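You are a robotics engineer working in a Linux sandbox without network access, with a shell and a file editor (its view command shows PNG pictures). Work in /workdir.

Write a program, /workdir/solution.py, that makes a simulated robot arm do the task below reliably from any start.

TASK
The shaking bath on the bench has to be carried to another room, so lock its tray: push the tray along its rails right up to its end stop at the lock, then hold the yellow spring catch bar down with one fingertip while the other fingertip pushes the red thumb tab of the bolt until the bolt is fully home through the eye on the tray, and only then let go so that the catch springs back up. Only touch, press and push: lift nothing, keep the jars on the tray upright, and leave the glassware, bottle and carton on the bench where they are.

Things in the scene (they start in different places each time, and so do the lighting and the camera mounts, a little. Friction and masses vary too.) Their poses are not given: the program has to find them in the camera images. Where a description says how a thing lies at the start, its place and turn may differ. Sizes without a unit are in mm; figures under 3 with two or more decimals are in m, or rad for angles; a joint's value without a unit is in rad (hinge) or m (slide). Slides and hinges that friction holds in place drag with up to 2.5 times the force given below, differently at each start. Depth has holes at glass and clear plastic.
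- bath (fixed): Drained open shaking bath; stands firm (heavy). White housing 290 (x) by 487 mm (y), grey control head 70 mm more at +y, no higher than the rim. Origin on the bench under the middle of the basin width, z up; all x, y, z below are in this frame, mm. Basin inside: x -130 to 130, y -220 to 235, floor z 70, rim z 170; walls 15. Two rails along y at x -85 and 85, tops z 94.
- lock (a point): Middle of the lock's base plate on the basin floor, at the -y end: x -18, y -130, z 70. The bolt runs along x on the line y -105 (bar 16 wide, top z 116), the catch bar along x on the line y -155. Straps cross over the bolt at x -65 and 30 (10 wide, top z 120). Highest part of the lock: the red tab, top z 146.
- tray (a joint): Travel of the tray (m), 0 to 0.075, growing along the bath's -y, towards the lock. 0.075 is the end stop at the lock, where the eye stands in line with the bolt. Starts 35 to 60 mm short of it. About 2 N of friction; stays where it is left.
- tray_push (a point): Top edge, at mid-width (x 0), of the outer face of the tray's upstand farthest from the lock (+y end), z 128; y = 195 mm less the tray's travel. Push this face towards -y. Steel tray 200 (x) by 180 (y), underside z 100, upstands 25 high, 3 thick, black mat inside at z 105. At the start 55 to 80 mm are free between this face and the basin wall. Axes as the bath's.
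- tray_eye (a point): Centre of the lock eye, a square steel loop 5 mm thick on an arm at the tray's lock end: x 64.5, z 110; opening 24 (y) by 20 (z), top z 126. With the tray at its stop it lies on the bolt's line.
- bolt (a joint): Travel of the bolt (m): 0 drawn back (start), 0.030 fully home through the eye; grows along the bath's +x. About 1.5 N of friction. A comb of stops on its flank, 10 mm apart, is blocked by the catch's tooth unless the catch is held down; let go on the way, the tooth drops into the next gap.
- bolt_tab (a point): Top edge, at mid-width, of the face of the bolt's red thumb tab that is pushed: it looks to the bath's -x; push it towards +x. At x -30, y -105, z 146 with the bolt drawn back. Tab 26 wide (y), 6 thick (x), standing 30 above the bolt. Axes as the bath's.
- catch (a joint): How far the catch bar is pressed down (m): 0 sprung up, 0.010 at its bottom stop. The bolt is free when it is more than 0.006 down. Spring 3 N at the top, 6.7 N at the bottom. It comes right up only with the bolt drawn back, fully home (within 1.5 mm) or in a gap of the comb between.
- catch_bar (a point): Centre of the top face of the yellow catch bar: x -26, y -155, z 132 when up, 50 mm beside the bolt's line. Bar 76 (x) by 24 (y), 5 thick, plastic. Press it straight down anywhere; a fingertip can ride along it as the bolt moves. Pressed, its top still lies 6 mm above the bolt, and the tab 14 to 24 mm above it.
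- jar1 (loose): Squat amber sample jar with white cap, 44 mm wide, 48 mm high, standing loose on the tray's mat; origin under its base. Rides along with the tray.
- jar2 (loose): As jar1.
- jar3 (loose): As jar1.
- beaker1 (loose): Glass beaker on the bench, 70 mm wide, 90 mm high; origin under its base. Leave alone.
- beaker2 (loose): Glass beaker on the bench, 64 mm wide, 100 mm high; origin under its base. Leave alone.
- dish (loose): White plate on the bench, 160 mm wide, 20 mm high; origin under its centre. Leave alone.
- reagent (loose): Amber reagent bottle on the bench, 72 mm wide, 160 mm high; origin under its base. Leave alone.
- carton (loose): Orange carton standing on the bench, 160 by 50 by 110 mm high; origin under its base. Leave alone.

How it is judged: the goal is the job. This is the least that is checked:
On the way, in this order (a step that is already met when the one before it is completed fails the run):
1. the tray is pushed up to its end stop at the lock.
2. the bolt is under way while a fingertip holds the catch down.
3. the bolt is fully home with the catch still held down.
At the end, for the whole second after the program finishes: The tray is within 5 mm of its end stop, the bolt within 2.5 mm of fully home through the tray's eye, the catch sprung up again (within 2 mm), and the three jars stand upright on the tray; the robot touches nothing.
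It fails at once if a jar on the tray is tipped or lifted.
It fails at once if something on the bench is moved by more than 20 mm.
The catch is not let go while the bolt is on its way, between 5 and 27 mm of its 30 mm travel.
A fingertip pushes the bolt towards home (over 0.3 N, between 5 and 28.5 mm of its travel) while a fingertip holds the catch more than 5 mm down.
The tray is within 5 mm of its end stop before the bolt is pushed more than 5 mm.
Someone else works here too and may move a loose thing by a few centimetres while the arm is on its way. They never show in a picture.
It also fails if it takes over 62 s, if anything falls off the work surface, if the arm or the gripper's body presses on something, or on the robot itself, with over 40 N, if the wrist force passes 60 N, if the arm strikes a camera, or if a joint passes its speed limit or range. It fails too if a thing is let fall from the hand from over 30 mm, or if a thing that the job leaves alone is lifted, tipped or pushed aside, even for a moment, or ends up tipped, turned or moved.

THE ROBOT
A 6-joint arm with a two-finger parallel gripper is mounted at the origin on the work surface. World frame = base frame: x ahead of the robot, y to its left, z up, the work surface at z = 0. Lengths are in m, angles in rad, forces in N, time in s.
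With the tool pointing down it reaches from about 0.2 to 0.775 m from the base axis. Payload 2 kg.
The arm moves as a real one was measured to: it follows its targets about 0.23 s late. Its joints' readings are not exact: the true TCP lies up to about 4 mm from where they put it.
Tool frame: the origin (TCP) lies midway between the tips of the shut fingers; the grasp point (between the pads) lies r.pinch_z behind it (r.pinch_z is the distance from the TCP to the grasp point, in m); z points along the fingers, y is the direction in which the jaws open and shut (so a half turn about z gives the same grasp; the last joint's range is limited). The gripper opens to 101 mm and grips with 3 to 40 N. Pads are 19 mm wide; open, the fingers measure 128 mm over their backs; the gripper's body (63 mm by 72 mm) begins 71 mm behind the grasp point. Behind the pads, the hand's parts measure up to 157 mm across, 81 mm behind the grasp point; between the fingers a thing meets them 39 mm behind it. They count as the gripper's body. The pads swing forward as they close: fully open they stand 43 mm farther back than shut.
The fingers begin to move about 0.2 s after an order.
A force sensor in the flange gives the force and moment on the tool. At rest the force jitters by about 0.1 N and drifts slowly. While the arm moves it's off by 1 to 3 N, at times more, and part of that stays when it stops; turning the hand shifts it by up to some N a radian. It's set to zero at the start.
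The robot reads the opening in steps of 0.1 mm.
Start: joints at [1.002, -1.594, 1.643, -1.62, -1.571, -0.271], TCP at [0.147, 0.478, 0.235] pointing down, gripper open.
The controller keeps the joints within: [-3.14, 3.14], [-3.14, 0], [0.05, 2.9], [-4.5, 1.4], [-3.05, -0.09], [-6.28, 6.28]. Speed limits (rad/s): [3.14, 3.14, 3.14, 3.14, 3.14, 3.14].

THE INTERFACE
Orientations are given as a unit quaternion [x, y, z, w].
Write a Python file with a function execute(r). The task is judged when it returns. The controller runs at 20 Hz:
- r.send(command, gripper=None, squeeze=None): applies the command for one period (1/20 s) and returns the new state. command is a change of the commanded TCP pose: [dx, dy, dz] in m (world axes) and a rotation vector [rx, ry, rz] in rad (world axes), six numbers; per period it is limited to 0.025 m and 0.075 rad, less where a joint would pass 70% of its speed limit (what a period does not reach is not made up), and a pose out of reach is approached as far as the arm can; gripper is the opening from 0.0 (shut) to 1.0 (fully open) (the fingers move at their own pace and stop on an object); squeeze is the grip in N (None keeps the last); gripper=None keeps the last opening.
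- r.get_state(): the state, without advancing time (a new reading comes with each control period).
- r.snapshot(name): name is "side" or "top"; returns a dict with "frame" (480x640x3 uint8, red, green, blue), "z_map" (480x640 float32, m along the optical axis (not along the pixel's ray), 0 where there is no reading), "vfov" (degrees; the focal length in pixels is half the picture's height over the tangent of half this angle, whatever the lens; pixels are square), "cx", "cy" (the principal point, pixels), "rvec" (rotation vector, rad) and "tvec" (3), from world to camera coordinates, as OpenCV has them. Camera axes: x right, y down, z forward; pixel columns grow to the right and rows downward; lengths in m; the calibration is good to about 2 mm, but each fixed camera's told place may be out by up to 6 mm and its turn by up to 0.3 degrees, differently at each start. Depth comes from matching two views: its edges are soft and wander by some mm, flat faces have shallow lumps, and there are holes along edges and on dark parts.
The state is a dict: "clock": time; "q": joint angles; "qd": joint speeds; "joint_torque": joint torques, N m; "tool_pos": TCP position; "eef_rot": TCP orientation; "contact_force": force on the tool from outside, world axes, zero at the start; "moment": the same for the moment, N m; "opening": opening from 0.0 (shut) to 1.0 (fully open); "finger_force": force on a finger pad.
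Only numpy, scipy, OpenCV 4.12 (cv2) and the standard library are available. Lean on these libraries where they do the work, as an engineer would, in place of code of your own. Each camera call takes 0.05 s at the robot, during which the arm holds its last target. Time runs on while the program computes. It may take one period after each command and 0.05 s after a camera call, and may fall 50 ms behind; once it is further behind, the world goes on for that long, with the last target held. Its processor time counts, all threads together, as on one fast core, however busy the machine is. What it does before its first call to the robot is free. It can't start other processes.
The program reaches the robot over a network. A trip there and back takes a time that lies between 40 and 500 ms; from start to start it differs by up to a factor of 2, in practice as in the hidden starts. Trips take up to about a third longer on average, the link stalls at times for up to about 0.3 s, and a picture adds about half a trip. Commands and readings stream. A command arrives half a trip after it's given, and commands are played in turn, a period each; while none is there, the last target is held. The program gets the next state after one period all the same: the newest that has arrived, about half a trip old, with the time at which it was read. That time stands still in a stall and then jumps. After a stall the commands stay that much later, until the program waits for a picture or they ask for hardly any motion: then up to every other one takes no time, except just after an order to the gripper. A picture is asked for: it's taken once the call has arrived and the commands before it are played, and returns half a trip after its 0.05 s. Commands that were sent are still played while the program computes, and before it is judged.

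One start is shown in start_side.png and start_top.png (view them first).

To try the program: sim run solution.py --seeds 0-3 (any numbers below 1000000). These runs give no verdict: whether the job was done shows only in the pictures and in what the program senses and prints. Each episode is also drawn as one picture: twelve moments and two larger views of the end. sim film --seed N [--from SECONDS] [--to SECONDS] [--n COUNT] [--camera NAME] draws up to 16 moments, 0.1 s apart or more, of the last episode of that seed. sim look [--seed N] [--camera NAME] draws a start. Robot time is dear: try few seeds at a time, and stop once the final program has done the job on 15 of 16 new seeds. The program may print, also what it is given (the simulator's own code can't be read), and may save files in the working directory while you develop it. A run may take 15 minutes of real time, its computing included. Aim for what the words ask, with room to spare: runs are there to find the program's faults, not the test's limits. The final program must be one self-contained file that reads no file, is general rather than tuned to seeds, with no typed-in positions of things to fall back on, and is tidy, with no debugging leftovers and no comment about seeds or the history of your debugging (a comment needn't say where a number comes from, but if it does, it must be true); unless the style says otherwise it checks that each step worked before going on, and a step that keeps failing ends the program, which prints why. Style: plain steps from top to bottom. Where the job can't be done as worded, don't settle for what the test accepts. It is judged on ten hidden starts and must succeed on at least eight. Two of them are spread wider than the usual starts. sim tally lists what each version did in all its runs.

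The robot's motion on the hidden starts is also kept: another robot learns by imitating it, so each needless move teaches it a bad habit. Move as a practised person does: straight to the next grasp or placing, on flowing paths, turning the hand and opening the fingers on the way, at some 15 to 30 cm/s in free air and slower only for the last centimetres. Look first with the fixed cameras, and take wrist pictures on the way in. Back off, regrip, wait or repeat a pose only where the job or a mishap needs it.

View /workdir/start_side.png

View /workdir/start_top.png

```bash
cd /workdir; ls -la; sim --help; sim run --help; sim film --help; sim look --help; nproc; python3 -V
```

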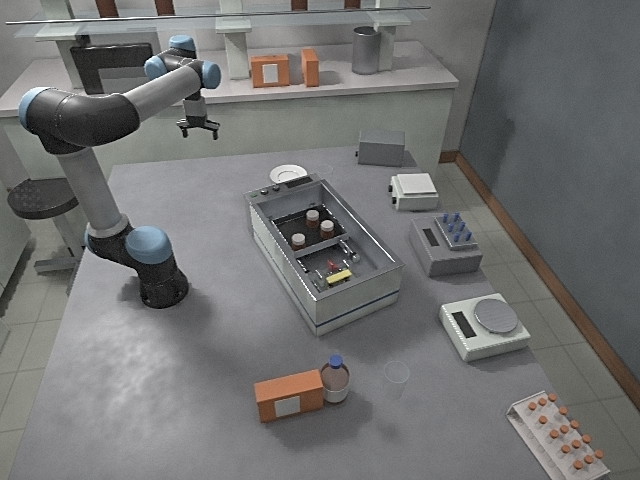

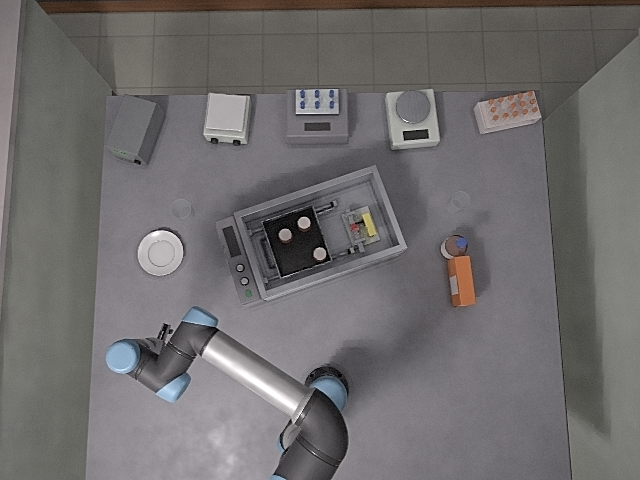

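```text
total 860
drwxr-xr-x  3 agent agent   4096 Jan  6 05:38 .
drwxr-xr-x 23 root  root    4096 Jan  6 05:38 ..
drwxr-xr-x  2 agent agent   4096 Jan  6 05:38 pics
-rw-r--r--  1 agent agent 446216 Jan  1  1970 start_side.png
-rw-r--r--  1 agent agent 419465 Jan  1  1970 start_top.png
usage: sim [-h] {run,look,film,tally} ...

positional arguments:
  {run,look,film,tally}

options:
  -h, --help            show this help message and exit
usage: sim run [-h] [--seeds SEEDS] [--film] program

positional arguments:
  program

options:
  -h, --help     show this help message and exit
  --seeds SEEDS
  --film
usage: sim film [-h] [--seed SEED] [--from START] [--to STOP] [--n N]
                [--camera CAMERA]

options:
  -h, --help       show this help message and exit
  --seed SEED
  --from START
  --to STOP
  --n N
  --camera CAMERA
usage: sim look [-h] [--seed SEED] [--camera CAMERA]

options:
  -h, --help       show this help message and exit
  --seed SEED
  --camera CAMERA
4
Python 3.13.15
```

```bash
cd /workdir; mkdir -p data; cat > grab.py <<'E'
import pickle, time, numpy as np, os
def execute(r):
    s=r.get_state(); print(s, r.pinch_z, [a for a in dir(r) if not a.startswith('_')])
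    d={n:r.snapshot(n) for n in ("top","side")}
    print(r.get_state()['clock'])
    k=int(abs(d['top']['tvec'][0])*1e7)%100000
    pickle.dump(d,open(f'data/s_{k}.pkl','wb')); print(k)
    for n in d: print({a:b for a,b in d[n].items() if a not in('frame','z_map')})
E
sim run grab.py --seeds 0-5; ls data pics; python3 -c "import matplotlib; print(1)"; python3 -c "import cv2,scipy; print(cv2.__version__)"
```

```text
seed 0: ran (1.71 s)
  peaks (forces smoothed over 0.04 s; joint_speed as a share of its limit): {'wrist_N': 0.02, 'joint_speed': 0.0}
  printed:
    {'clock': 0.0, 'q': array([ 1.0017  , -1.5939  ,  1.6434  , -1.6203  , -1.5708  , -0.271308]), 'qd': array([ 0.0008684 , -0.00049446, -0.00164545, -0.00085167, -0.00127507,
           -0.00065528]), 'joint_torque': array([ 3.90342174e-02, -2.11342156e+01, -2.24969076e+01, -2.44325923e+00,
           -9.25675435e-03,  1.89650576e-02]), 'tool_pos': array([0.14669673, 0.47798892, 0.23499387]), 'eef_rot': array([8.04178647e-01, 5.94387671e-01, 2.37139579e-06, 1.05957532e-06]), 'contact_force': array([0., 0., 0.]), 'moment': array([-5.97932999e-05, -8.41310832e-04,  5.08917672e-04]), 'finger_force': 0.0, 'opening': 1.0003174603174603} 0.015 ['Unreachable', 'get_state', 'pinch_z', 'send', 'snapshot']
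    0.3667
    76945
    {'vfov': 48.36609550763631, 'cx': 311.3069687278318, 'cy': 240.49361131930704, 'rvec': array([ 2.12906387, -2.14461487,  0.17567989]), 'tvec': array([0.02769454, 0.51989885, 1.80162379])}
    {'vfov': 58.20676162620686, 'cx': 322.1968551178855, 'cy': 237.51344906652122, 'rvec': array([ 2.29262201, -0.16224419,  0.08152634]), 'tvec': array([-0.5016952 ,  0.14418049,  1.38802593])}
seed 1: ran (1.57 s)
  peaks (forces smoothed over 0.04 s; joint_speed as a share of its limit): {'wrist_N': 0.02, 'joint_speed': 0.0}
  printed:
    {'clock': 0.0, 'q': array([ 1.0017  , -1.5939  ,  1.6434  , -1.6203  , -1.5708  , -0.271296]), 'qd': array([-0.00045268,  0.00043681, -0.00136368, -0.0001361 ,  0.00240108,
            0.00101162]), 'joint_torque': array([  0.04937172, -21.1967264 , -22.47331385,  -2.43617981,
             0.04342085,   0.04428911]), 'tool_pos': array([0.14669673, 0.47798892, 0.23499387]), 'eef_rot': array([8.04182214e-01, 5.94382846e-01, 2.37140215e-06, 1.05956110e-06]), 'contact_force': array([0., 0., 0.]), 'moment': array([0.00975127, 0.00650047, 0.00367439]), 'finger_force': 0.0, 'opening': 1.0003174603174603} 0.015 ['Unreachable', 'get_state', 'pinch_z', 'send', 'snapshot']
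    0.2333
    22382
    {'vfov': 48.36609550763631, 'cx': 311.3069687278318, 'cy': 240.49361131930704, 'rvec': array([ 2.10988193, -2.15336515,  0.1754573 ]), 'tvec': array([0.05223829, 0.51482024, 1.82243587])}
    {'vfov': 58.20676162620686, 'cx': 322.1968551178855, 'cy': 237.51344906652122, 'rvec': array([ 2.29927216, -0.20490728,  0.06185748]), 'tvec': array([-0.49310341,  0.16777956,  1.38885882])}
seed 2: ran (1.7 s)
  peaks (forces smoothed over 0.04 s; joint_speed as a share of its limit): {'wrist_N': 0.02, 'joint_speed': 0.0}
  printed:
    {'clock': 0.0, 'q': array([ 1.0017  , -1.5939  ,  1.6434  , -1.6203  , -1.5708  , -0.271296]), 'qd': array([-0.00069091, -0.00075594,  0.00148252,  0.00063269,  0.00147541,
           -0.00206   ]), 'joint_torque': array([ 3.92054689e-02, -2.12387469e+01, -2.24987706e+01, -2.44420955e+00,
           -4.93121673e-03, -3.44417490e-02]), 'tool_pos': array([0.14669673, 0.47798892, 0.23499387]), 'eef_rot': array([8.04182214e-01, 5.94382846e-01, 2.37140215e-06, 1.05956110e-06]), 'contact_force': array([0., 0., 0.]), 'moment': array([-0.00014969,  0.00141665,  0.00106828]), 'finger_force': 0.0, 'opening': 1.0003174603174603} 0.015 ['Unreachable', 'get_state', 'pinch_z', 'send', 'snapshot']
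    0.375
    65157
    {'vfov': 48.36609550763631, 'cx': 311.3069687278318, 'cy': 240.49361131930704, 'rvec': array([ 2.1591789 , -2.12492144,  0.1974921 ]), 'tvec': array([0.01651573, 0.5258596 , 1.82718305])}
    {'vfov': 58.20676162620686, 'cx': 322.1968551178855, 'cy': 237.51344906652122, 'rvec': array([ 2.32096346, -0.17896939,  0.09261789]), 'tvec': array([-0.51380393,  0.14521331,  1.39670826])}
seed 3: ran (1.56 s)
  peaks (forces smoothed over 0.04 s; joint_speed as a share of its limit): {'wrist_N': 0.02, 'joint_speed': 0.0}
  printed:
    {'clock': 0.0, 'q': array([ 1.0017  , -1.5939  ,  1.6434  , -1.6203  , -1.5708  , -0.271296]), 'qd': array([-1.00552144e-03,  1.05455439e-03,  4.76737405e-04,  1.01296913e-03,
           -5.95493379e-05, -1.61137045e-03]), 'joint_torque': array([-6.93074738e-04, -2.13093454e+01, -2.25095101e+01, -2.39072804e+00,
            1.75639372e-02, -6.93934881e-03]), 'tool_pos': array([0.14669673, 0.47798892, 0.23499387]), 'eef_rot': array([8.04182214e-01, 5.94382846e-01, 2.37140215e-06, 1.05956110e-06]), 'contact_force': array([0., 0., 0.]), 'moment': array([-0.00767663,  0.00120237,  0.00585209]), 'finger_force': 0.0, 'opening': 1.0003174603174603} 0.015 ['Unreachable', 'get_state', 'pinch_z', 'send', 'snapshot']
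    0.2417
    61478
    {'vfov': 48.36609550763631, 'cx': 311.3069687278318, 'cy': 240.49361131930704, 'rvec': array([ 2.16838474, -2.11898608,  0.15288483]), 'tvec': array([0.03614784, 0.5011866 , 1.83590914])}
    {'vfov': 58.20676162620686, 'cx': 322.1968551178855, 'cy': 237.51344906652122, 'rvec': array([ 2.30144067, -0.17421297,  0.08932655]), 'tvec': array([-0.49056639,  0.1481661 ,  1.36986545])}
seed 4: ran (1.55 s)
  peaks (forces smoothed over 0.04 s; joint_speed as a share of its limit): {'wrist_N': 0.02, 'joint_speed': 0.0}
  printed:
    {'clock': 0.0, 'q': array([ 1.0017  , -1.5939  ,  1.6434  , -1.6203  , -1.5708  , -0.271296]), 'qd': array([-0.0002957 ,  0.00055242, -0.00027572, -0.00090933, -0.00056389,
           -0.00020085]), 'joint_torque': array([  0.03089192, -21.27573395, -22.50972358,  -2.42530527,
            -0.04756346,  -0.02618946]), 'tool_pos': array([0.14669673, 0.47798892, 0.23499387]), 'eef_rot': array([8.04182214e-01, 5.94382846e-01, 2.37140215e-06, 1.05956110e-06]), 'contact_force': array([0., 0., 0.]), 'moment': array([ 0.00136178, -0.00254697,  0.01191858]), 'finger_force': 0.0, 'opening': 1.0003174603174603} 0.015 ['Unreachable', 'get_state', 'pinch_z', 'send', 'snapshot']
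    0.2333
    67238
    {'vfov': 48.36609550763631, 'cx': 311.3069687278318, 'cy': 240.49361131930704, 'rvec': array([ 2.14083409, -2.11697862,  0.17127388]), 'tvec': array([0.03672385, 0.51967445, 1.82483632])}
    {'vfov': 58.20676162620686, 'cx': 322.1968551178855, 'cy': 237.51344906652122, 'rvec': array([ 2.30400321, -0.12362979,  0.05544222]), 'tvec': array([-0.47729072,  0.13515062,  1.43198434])}
seed 5: ran (1.8 s)
  peaks (forces smoothed over 0.04 s; joint_speed as a share of its limit): {'wrist_N': 0.02, 'joint_speed': 0.0}
  printed:
    {'clock': 0.0, 'q': array([ 1.0017  , -1.5939  ,  1.6434  , -1.6203  , -1.5708  , -0.271308]), 'qd': array([ 0.00043221,  0.00211623, -0.0006637 , -0.00176168,  0.00090663,
           -0.00068531]), 'joint_torque': array([ 3.56072137e-02, -2.13631039e+01, -2.25574709e+01, -2.40333358e+00,
           -6.03579523e-02,  2.20904074e-02]), 'tool_pos': array([0.14669673, 0.47798892, 0.23499387]), 'eef_rot': array([8.04178647e-01, 5.94387671e-01, 2.37139579e-06, 1.05957532e-06]), 'contact_force': array([0., 0., 0.]), 'moment': array([-0.01147033, -0.00403424, -0.00097858]), 'finger_force': 0.0, 'opening': 1.0003174603174603} 0.015 ['Unreachable', 'get_state', 'pinch_z', 'send', 'snapshot']
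    0.4667
    42828
    {'vfov': 48.36609550763631, 'cx': 311.3069687278318, 'cy': 240.49361131930704, 'rvec': array([ 2.12637488, -2.15913989,  0.18424575]), 'tvec': array([0.03428283, 0.50939171, 1.81658262])}
    {'vfov': 58.20676162620686, 'cx': 322.1968551178855, 'cy': 237.51344906652122, 'rvec': array([ 2.28769335, -0.20934024,  0.06809559]), 'tvec': array([-0.48410373,  0.18443449,  1.3921593 ])}
6 run
data:
s_22382.pkl
s_42828.pkl
s_61478.pkl
s_65157.pkl
s_67238.pkl
s_76945.pkl

pics:
4.12.0
Traceback (most recent call last):
  File "<string>", line 1, in <module>
    import matplotlib; print(1)
    ^^^^^^^^^^^^^^^^^
ModuleNotFoundError: No module named 'matplotlib'
```

```bash
cd /workdir; cat > view.py <<'E'
import pickle,glob,cv2,numpy as np
fs=sorted(glob.glob('data/s_*.pkl'))
def proj(s,P):
    R=cv2.Rodrigues(s['rvec'])[0];f=240/np.tan(np.radians(s['vfov'])/2)
    c=P@R.T+s['tvec'];return c[...,:2]/c[...,2:]*f+[s['cx'],s['cy']]
def cloud(s):
    R=cv2.Rodrigues(s['rvec'])[0];f=240/np.tan(np.radians(s['vfov'])/2)
    v,u=np.mgrid[:480,:640];z=s['z_map']
    return (np.dstack([(u-s['cx'])/f*z,(v-s['cy'])/f*z,z])-s['tvec'])@R
if __name__=='__main__':
  for n in('top','side'):
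    T=[];D=[]
    for f in fs:
        s=pickle.load(open(f,'rb'))[n]
        u,v=proj(s,np.array([.5,0,.12])).astype(int)
        c=lambda a:cv2.resize(a[v-100:v+100,u-125:u+125],None,fx=2.6,fy=2.6,interpolation=cv2.INTER_CUBIC)
        T.append(c(s['frame'][...,::-1]))
        h=cloud(s)[...,2];im=cv2.applyColorMap(np.clip(h/.2*255,0,255).astype('u1'),cv2.COLORMAP_TURBO);im[s['z_map']==0]=0
        D.append(c(im))
    cv2.imwrite(f'pics/{n}.png',np.vstack([np.hstack(T[:3]),np.hstack(T[3:6])]))
    cv2.imwrite(f'pics/{n}_d.png',np.vstack([np.hstack(D[:3]),np.hstack(D[3:6])]))
E
python3 view.py; sim look --seed 0 --camera foo; ls pics
```

View /workdir/pics/top.png

View /workdir/pics/top_d.png

View /workdir/pics/side.png

View /workdir/pics/side_d.png

```text
side.png
side_d.png
top.png
top_d.png
refused: cameras: side, top
```

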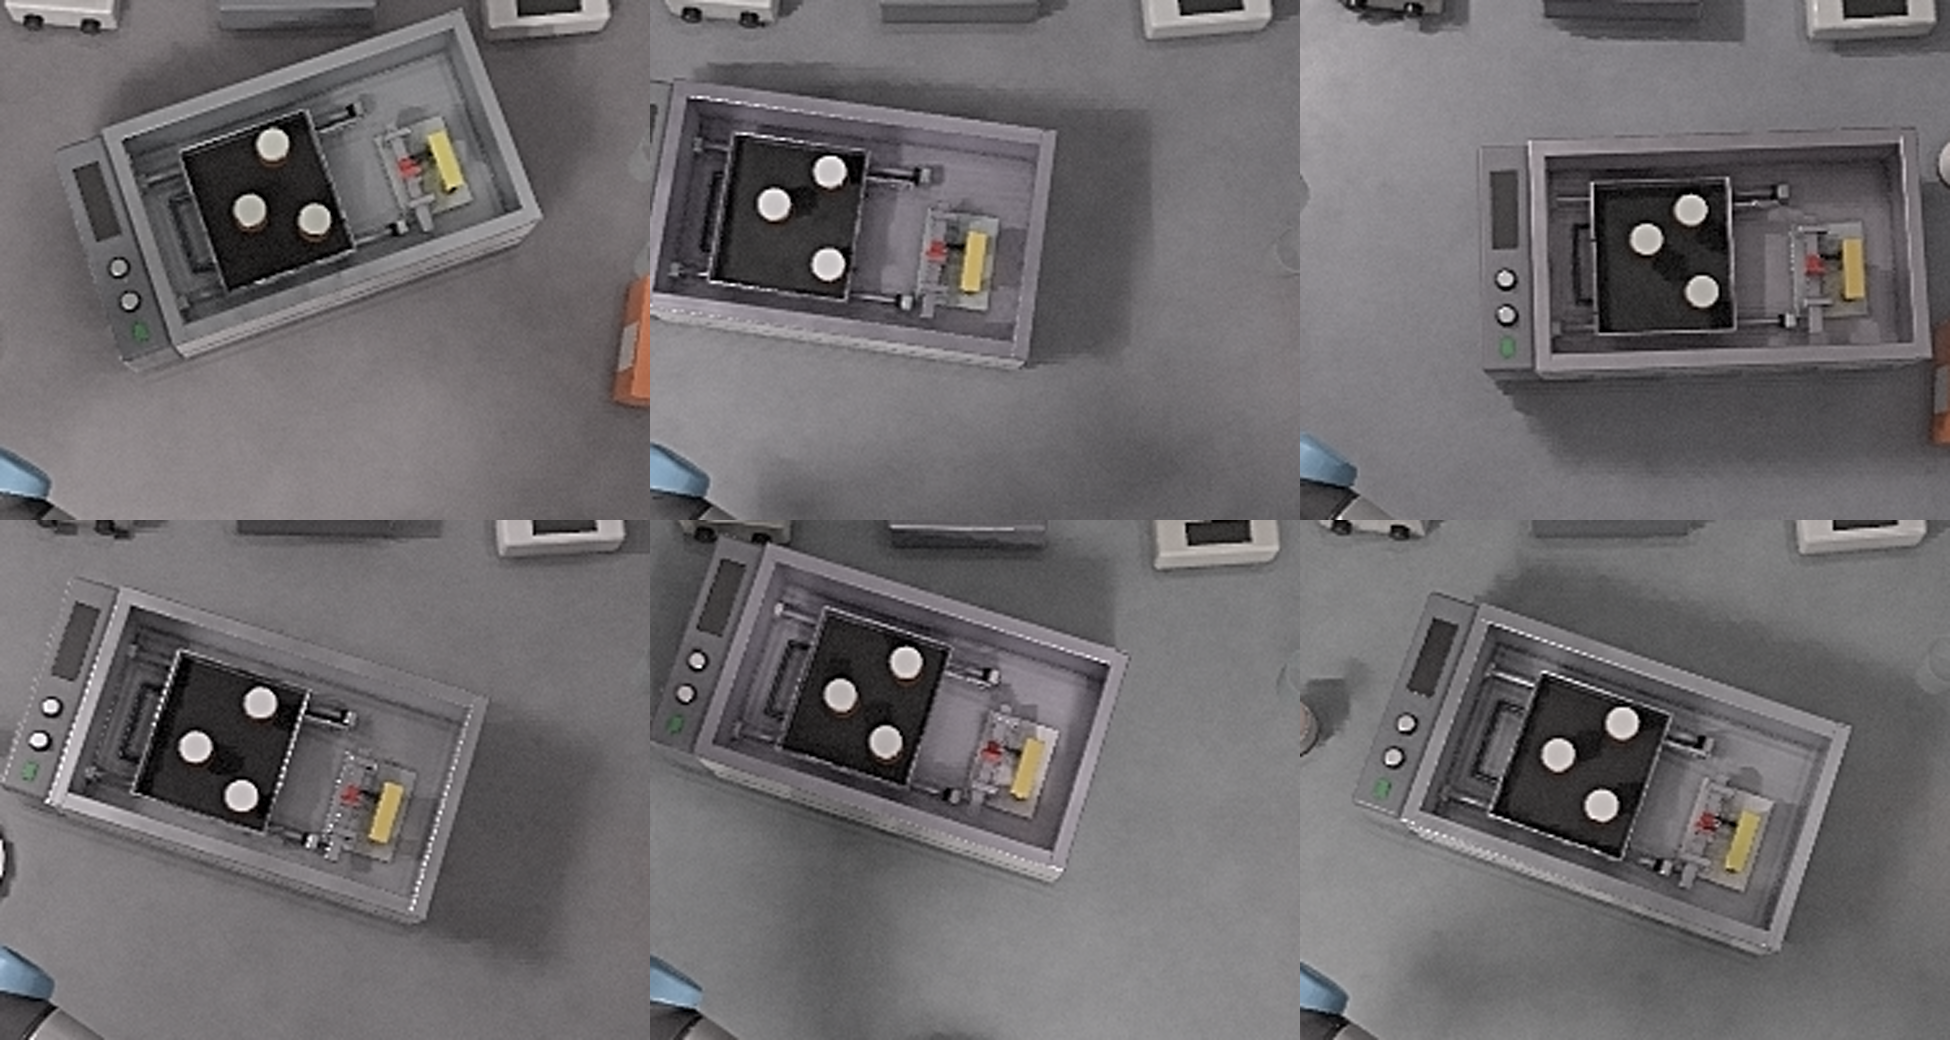

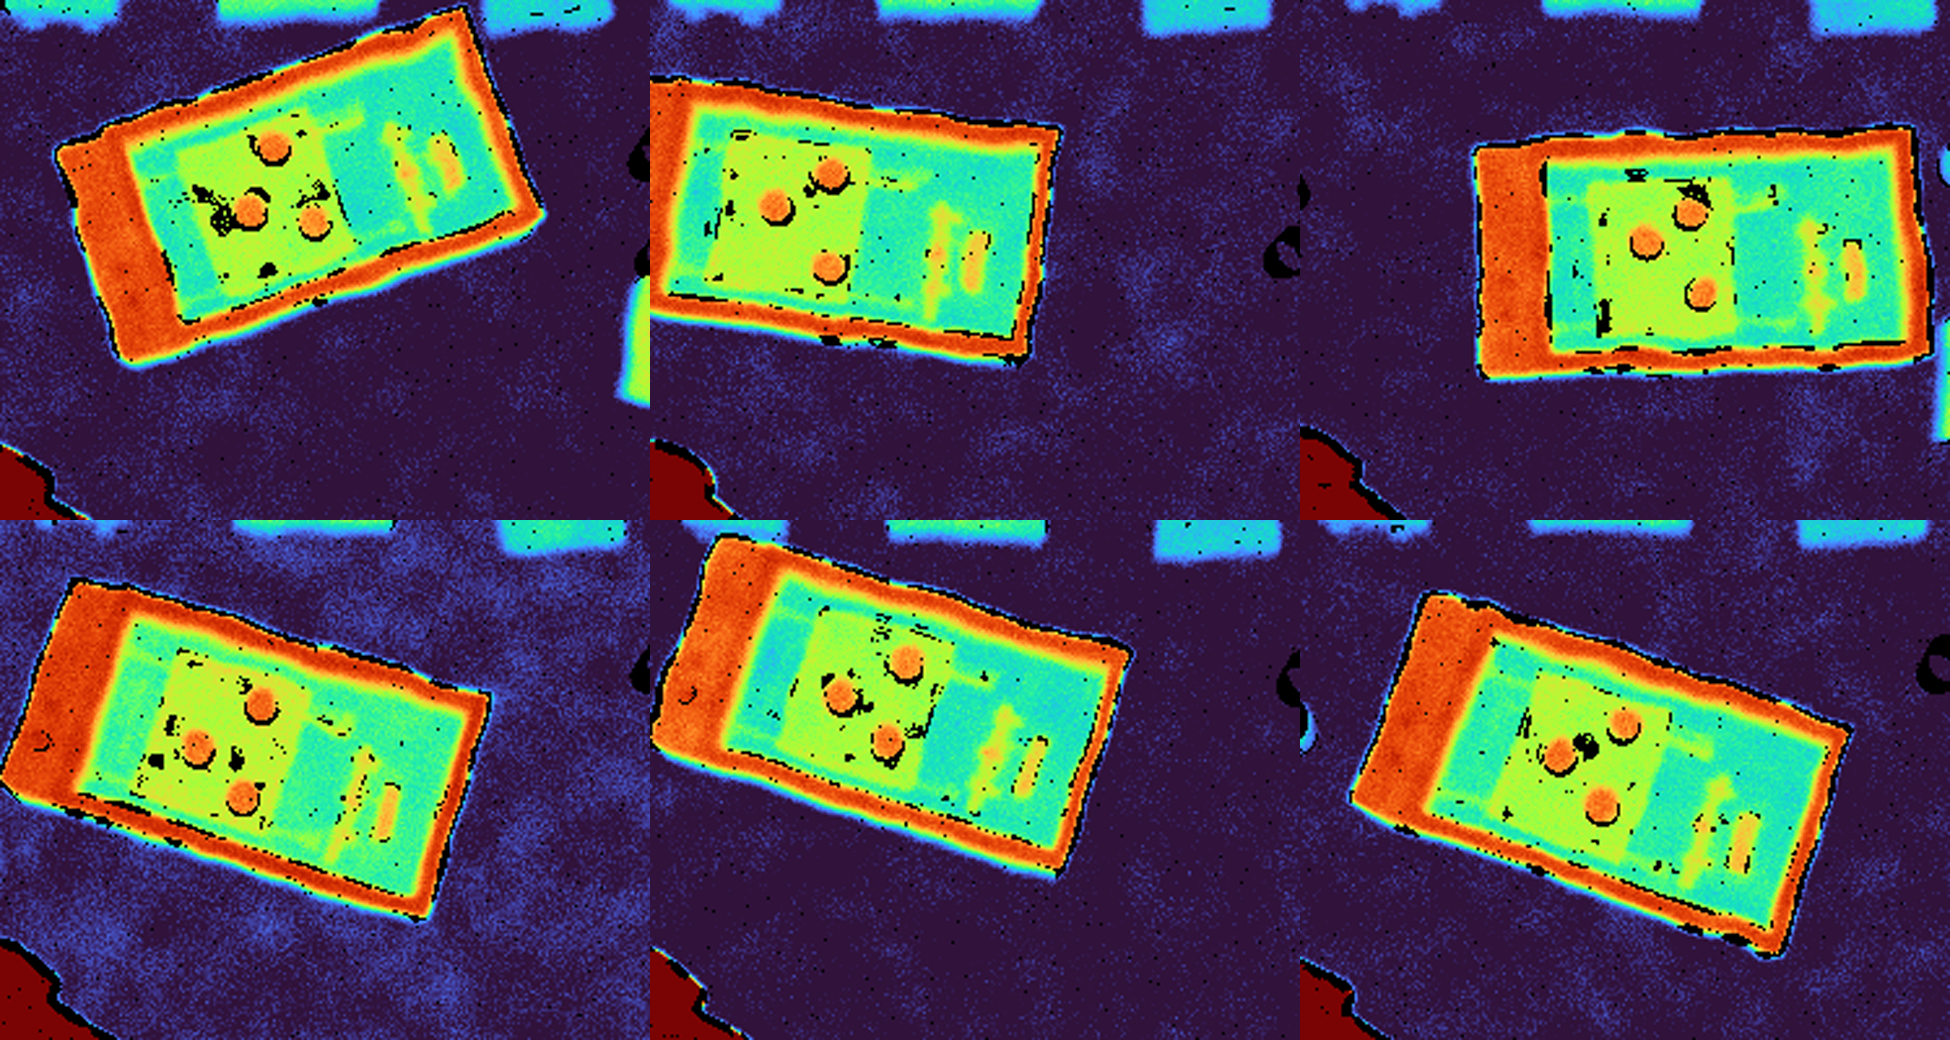

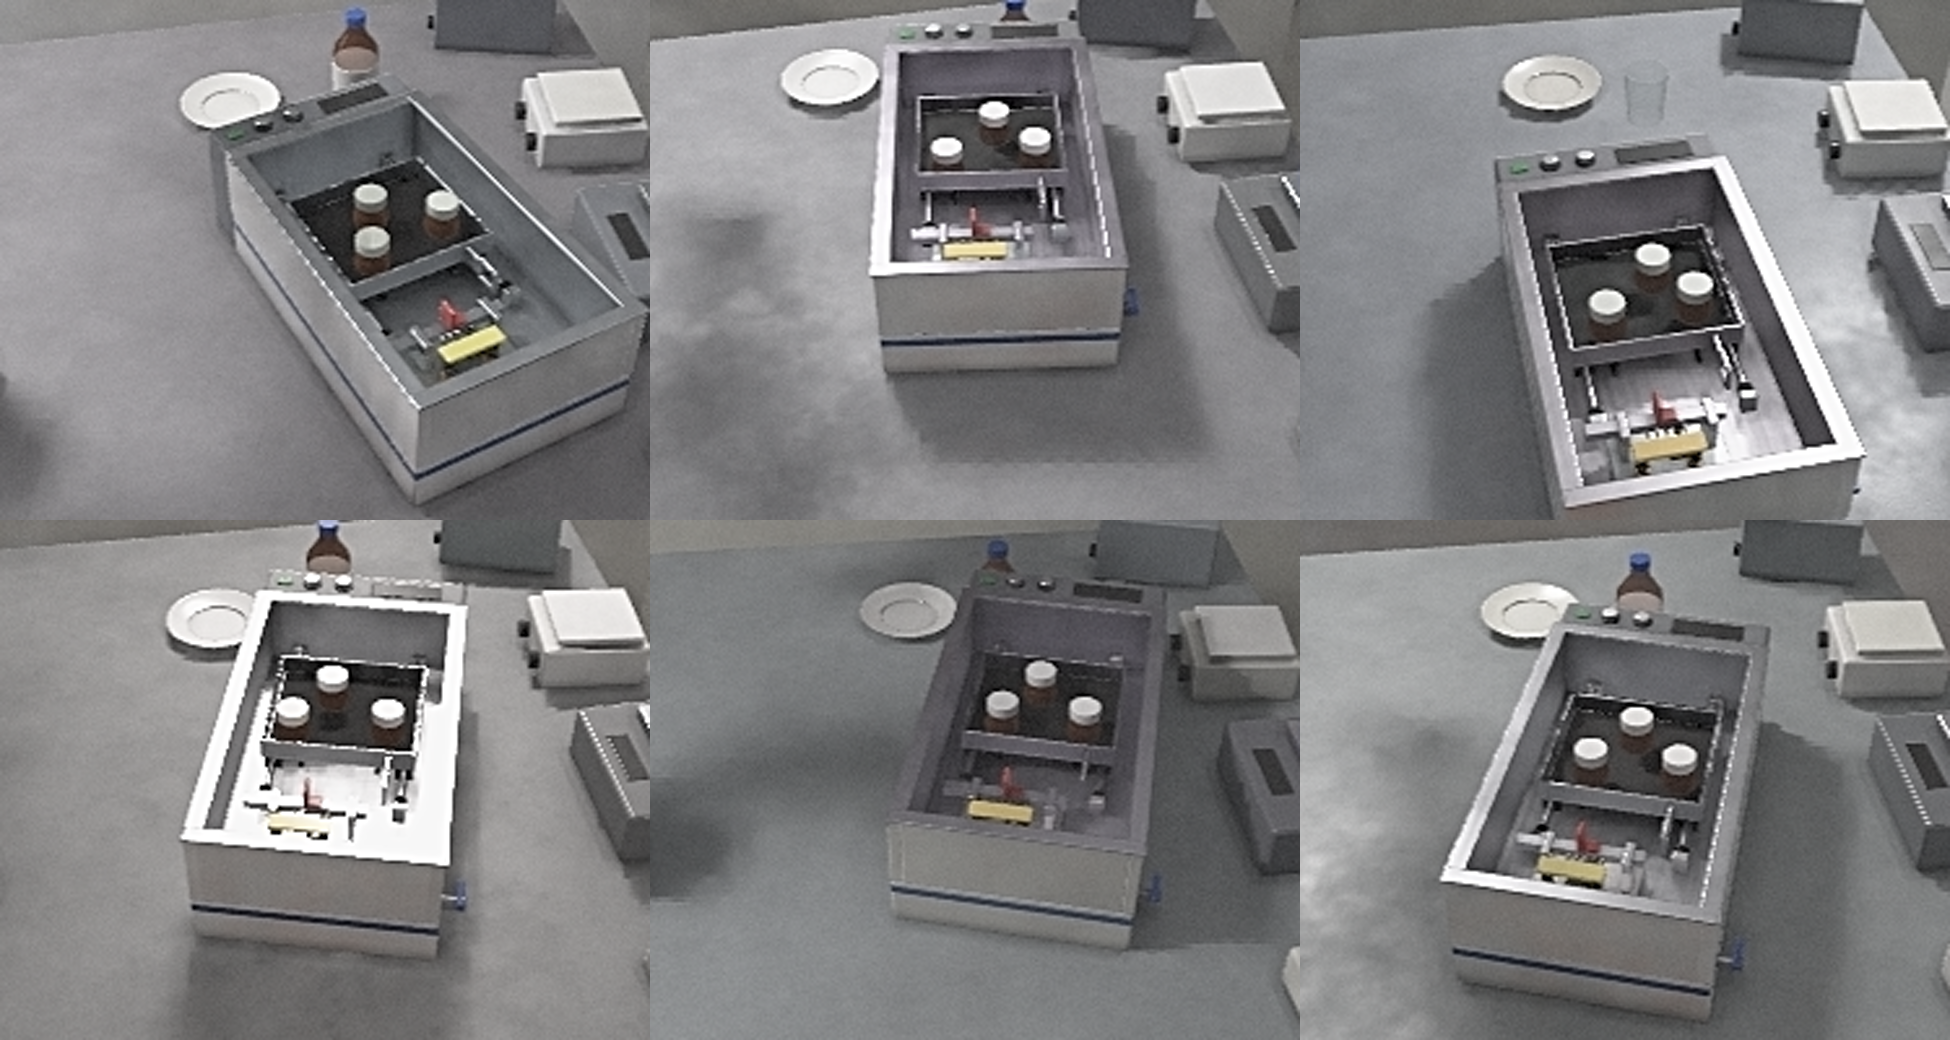

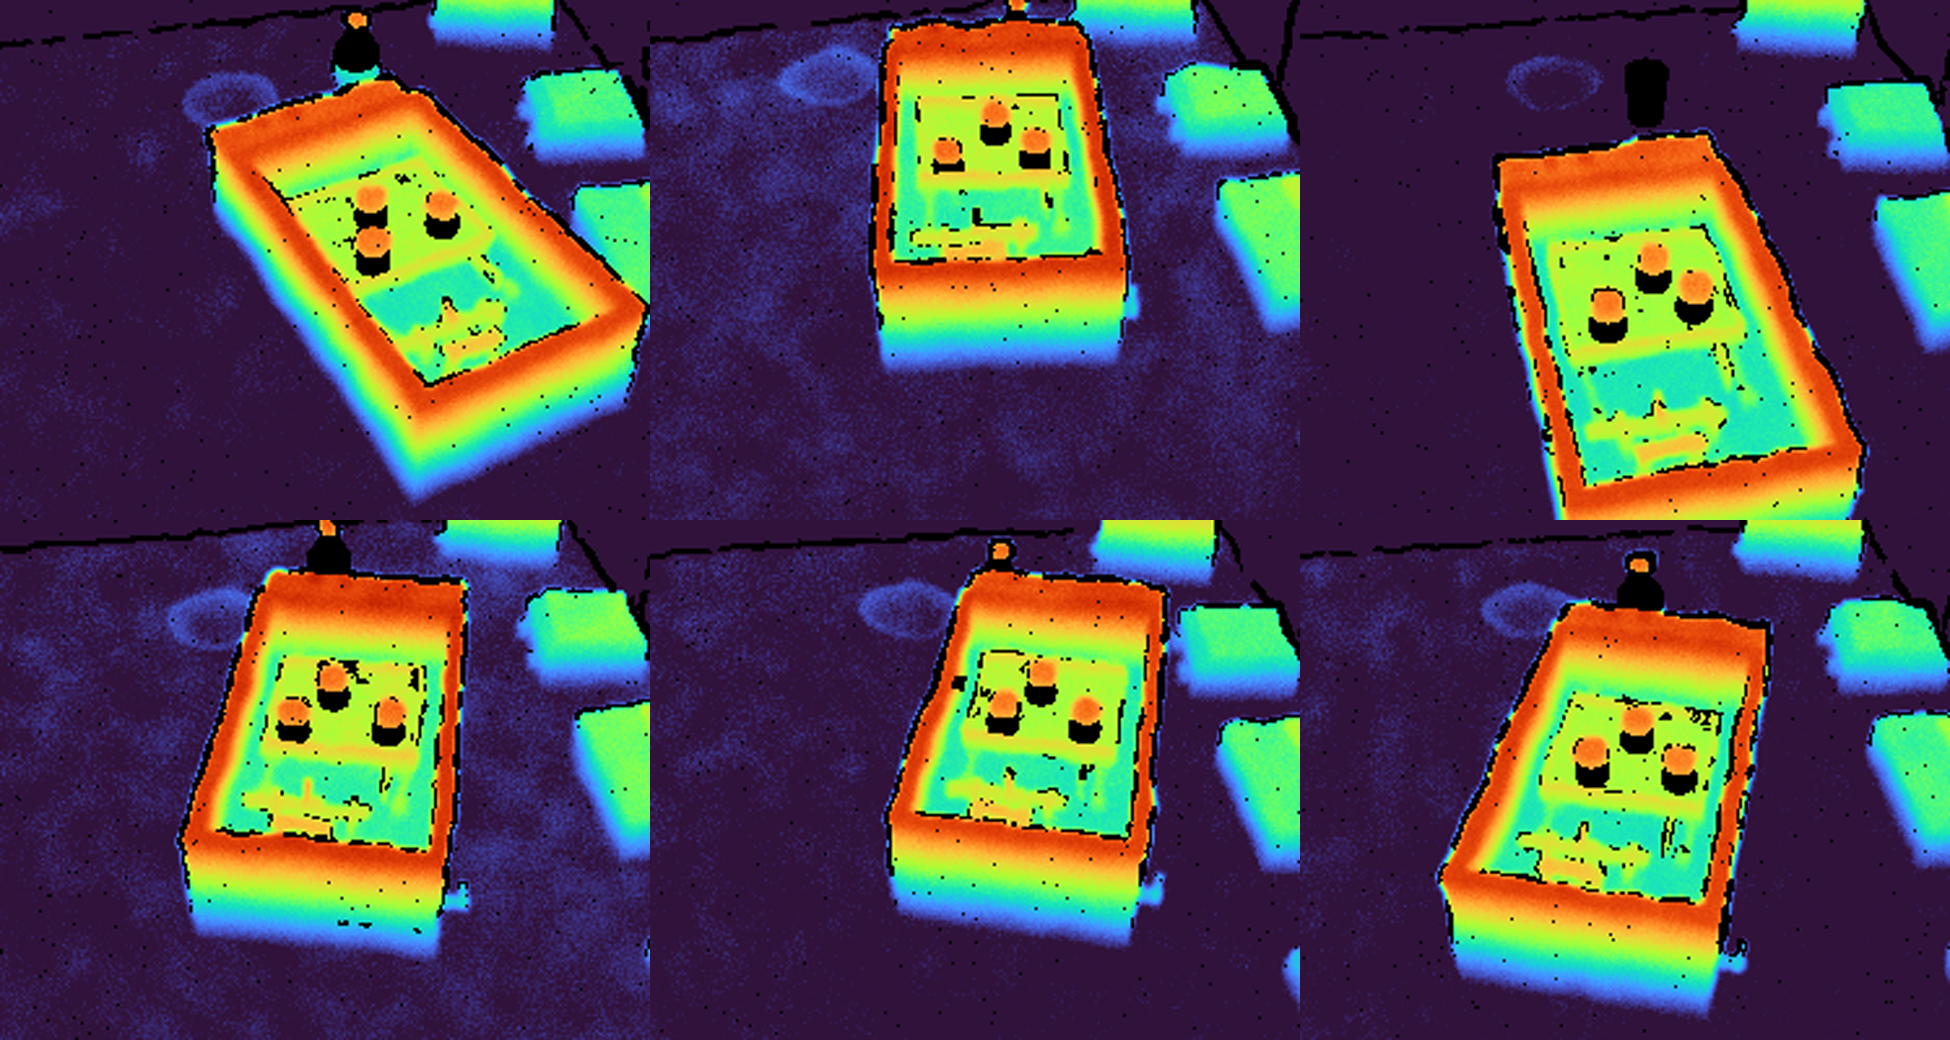

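```bash
cd /workdir; cat > p1.py <<'E'
from view import *
from scipy.spatial.transform import Rotation as Rot
from scipy import ndimage as ni
np.set_printoptions(precision=1,suppress=True,linewidth=150)
ims=[]
for f in fs:
  d=pickle.load(open(f,'rb'));out={};row=[]
  for n,s in d.items():
    P=cloud(s);R=cv2.Rodrigues(s['rvec'])[0];C=-R.T@s['tvec']
    m=(s['z_map']>0)&(abs(P[...,2])<.02)&(P[...,0]>-.2)&(P[...,0]<.95)&(abs(P[...,1])<.65)
    Q=P[m];A=np.c_[Q[:,:2],np.ones(len(Q))];k=np.ones(len(Q),bool)
    for _ in range(4):
        c=np.linalg.lstsq(A[k],Q[k,2],rcond=None)[0];e=Q[:,2]-A@c;k=abs(e)<2.5*e[k].std()
    res=ni.gaussian_filter((P[...,2]-P[...,0]*c[0]-P[...,1]*c[1]-c[2])*m,3)
    row.append(cv2.applyColorMap(np.clip(res/.008*128+128,0,255).astype('u1'),cv2.COLORMAP_TURBO))
    dR=Rot.from_rotvec([-c[1],c[0],0]).as_matrix()
    h=cv2.cvtColor(s['frame'],cv2.COLOR_RGB2HSV)
    y=(h[...,0]>20)&(h[...,0]<38)&(h[...,1]>80)&(h[...,2]>80)&(P[...,2]>.06)&(P[...,2]<.18)&(P[...,0]<.8)
    l,_=ni.label(y);b=np.argmax(np.bincount(l.ravel())[1:])+1
    v,u=np.nonzero(l==b);ff=240/np.tan(np.radians(s['vfov'])/2)
    ray=np.array([(u.mean()-s['cx'])/ff,(v.mean()-s['cy'])/ff,1])@R
    a=C+ray*(.131-C[2])/ray[2]
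    C2=C.copy();C2[2]-=c@[C[0],C[1],1];r2=dR@ray
    b=C2+r2*(.131-C2[2])/r2[2]
    out[n]=a,b
    print(n,C*1e3,'tilt deg*10',np.degrees(c[:2])*10,'dz',round((C2[2]-C[2])*1e3,1),'sd',round(e[k].std()*1e3,1),len(u),a*1e3,b*1e3)
  print('   raw',(out['top'][0]-out['side'][0])*1e3,'lev',(out['top'][1]-out['side'][1])*1e3)
  ims.append(np.vstack(row))
cv2.imwrite('pics/res.png',cv2.resize(np.hstack(ims),None,fx=.5,fy=.5))
E
python3 p1.py
```

View /workdir/pics/res.png

```text
top [ 203.2   37.4 1883.2] tilt deg*10 [-0.4  3.5] dz 1.7 sd 5.4 132 [ 624.7 -152.4  131. ] [ 626.8 -163.5  131. ]
side [ 354.4 -989.1 1047.1] tilt deg*10 [-1.3 -0.4] dz 1.4 sd 2.5 58 [ 633.6 -174.4  131. ] [ 636.5 -171.3  131. ]
   raw [-8.9 22.   0. ] lev [-9.7  7.8 -0. ]
top [ 213.2   49.3 1874.2] tilt deg*10 [0.5 0.9] dz 0.7 sd 5.3 169 [498.    5.7 131. ] [496.6   2.9 131. ]
side [ 337.4 -992.4 1052.5] tilt deg*10 [0.4 1.8] dz 1.0 sd 2.5 6 [519.6  -6.3 131. ] [518.5 -11.6 131. ]
   raw [-21.6  12.    0. ] lev [-22.   14.5   0. ]
top [ 227.7   37.6 1889.4] tilt deg*10 [-0.2 -1.7] dz 2.4 sd 5.4 21 [ 482.6 -289.6  131. ] [ 483.4 -284.8  131. ]
side [ 334.4 -979.6 1033.3] tilt deg*10 [ 0.5 -2.6] dz 0.4 sd 2.4 69 [ 493.6 -286.9  131. ] [ 493.3 -280.1  131. ]
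   raw [-11.   -2.7   0. ] lev [-9.9 -4.7  0. ]
top [ 214.7   54.4 1888.5] tilt deg*10 [2.5 0.4] dz -3.3 sd 5.5 148 [459.7 -76.  131. ] [451.5 -76.9 131. ]
Traceback (most recent call last):
  File "/workdir/p1.py", line 19, in <module>
    l,_=ni.label(y);b=np.argmax(np.bincount(l.ravel())[1:])+1
                      ~~~~~~~~~^^^^^^^^^^^^^^^^^^^^^^^^^^^^
ValueError: attempt to get argmax of an empty sequence
```

```text
The path /workdir/pics/res.png does not exist. Please provide a valid path.
```

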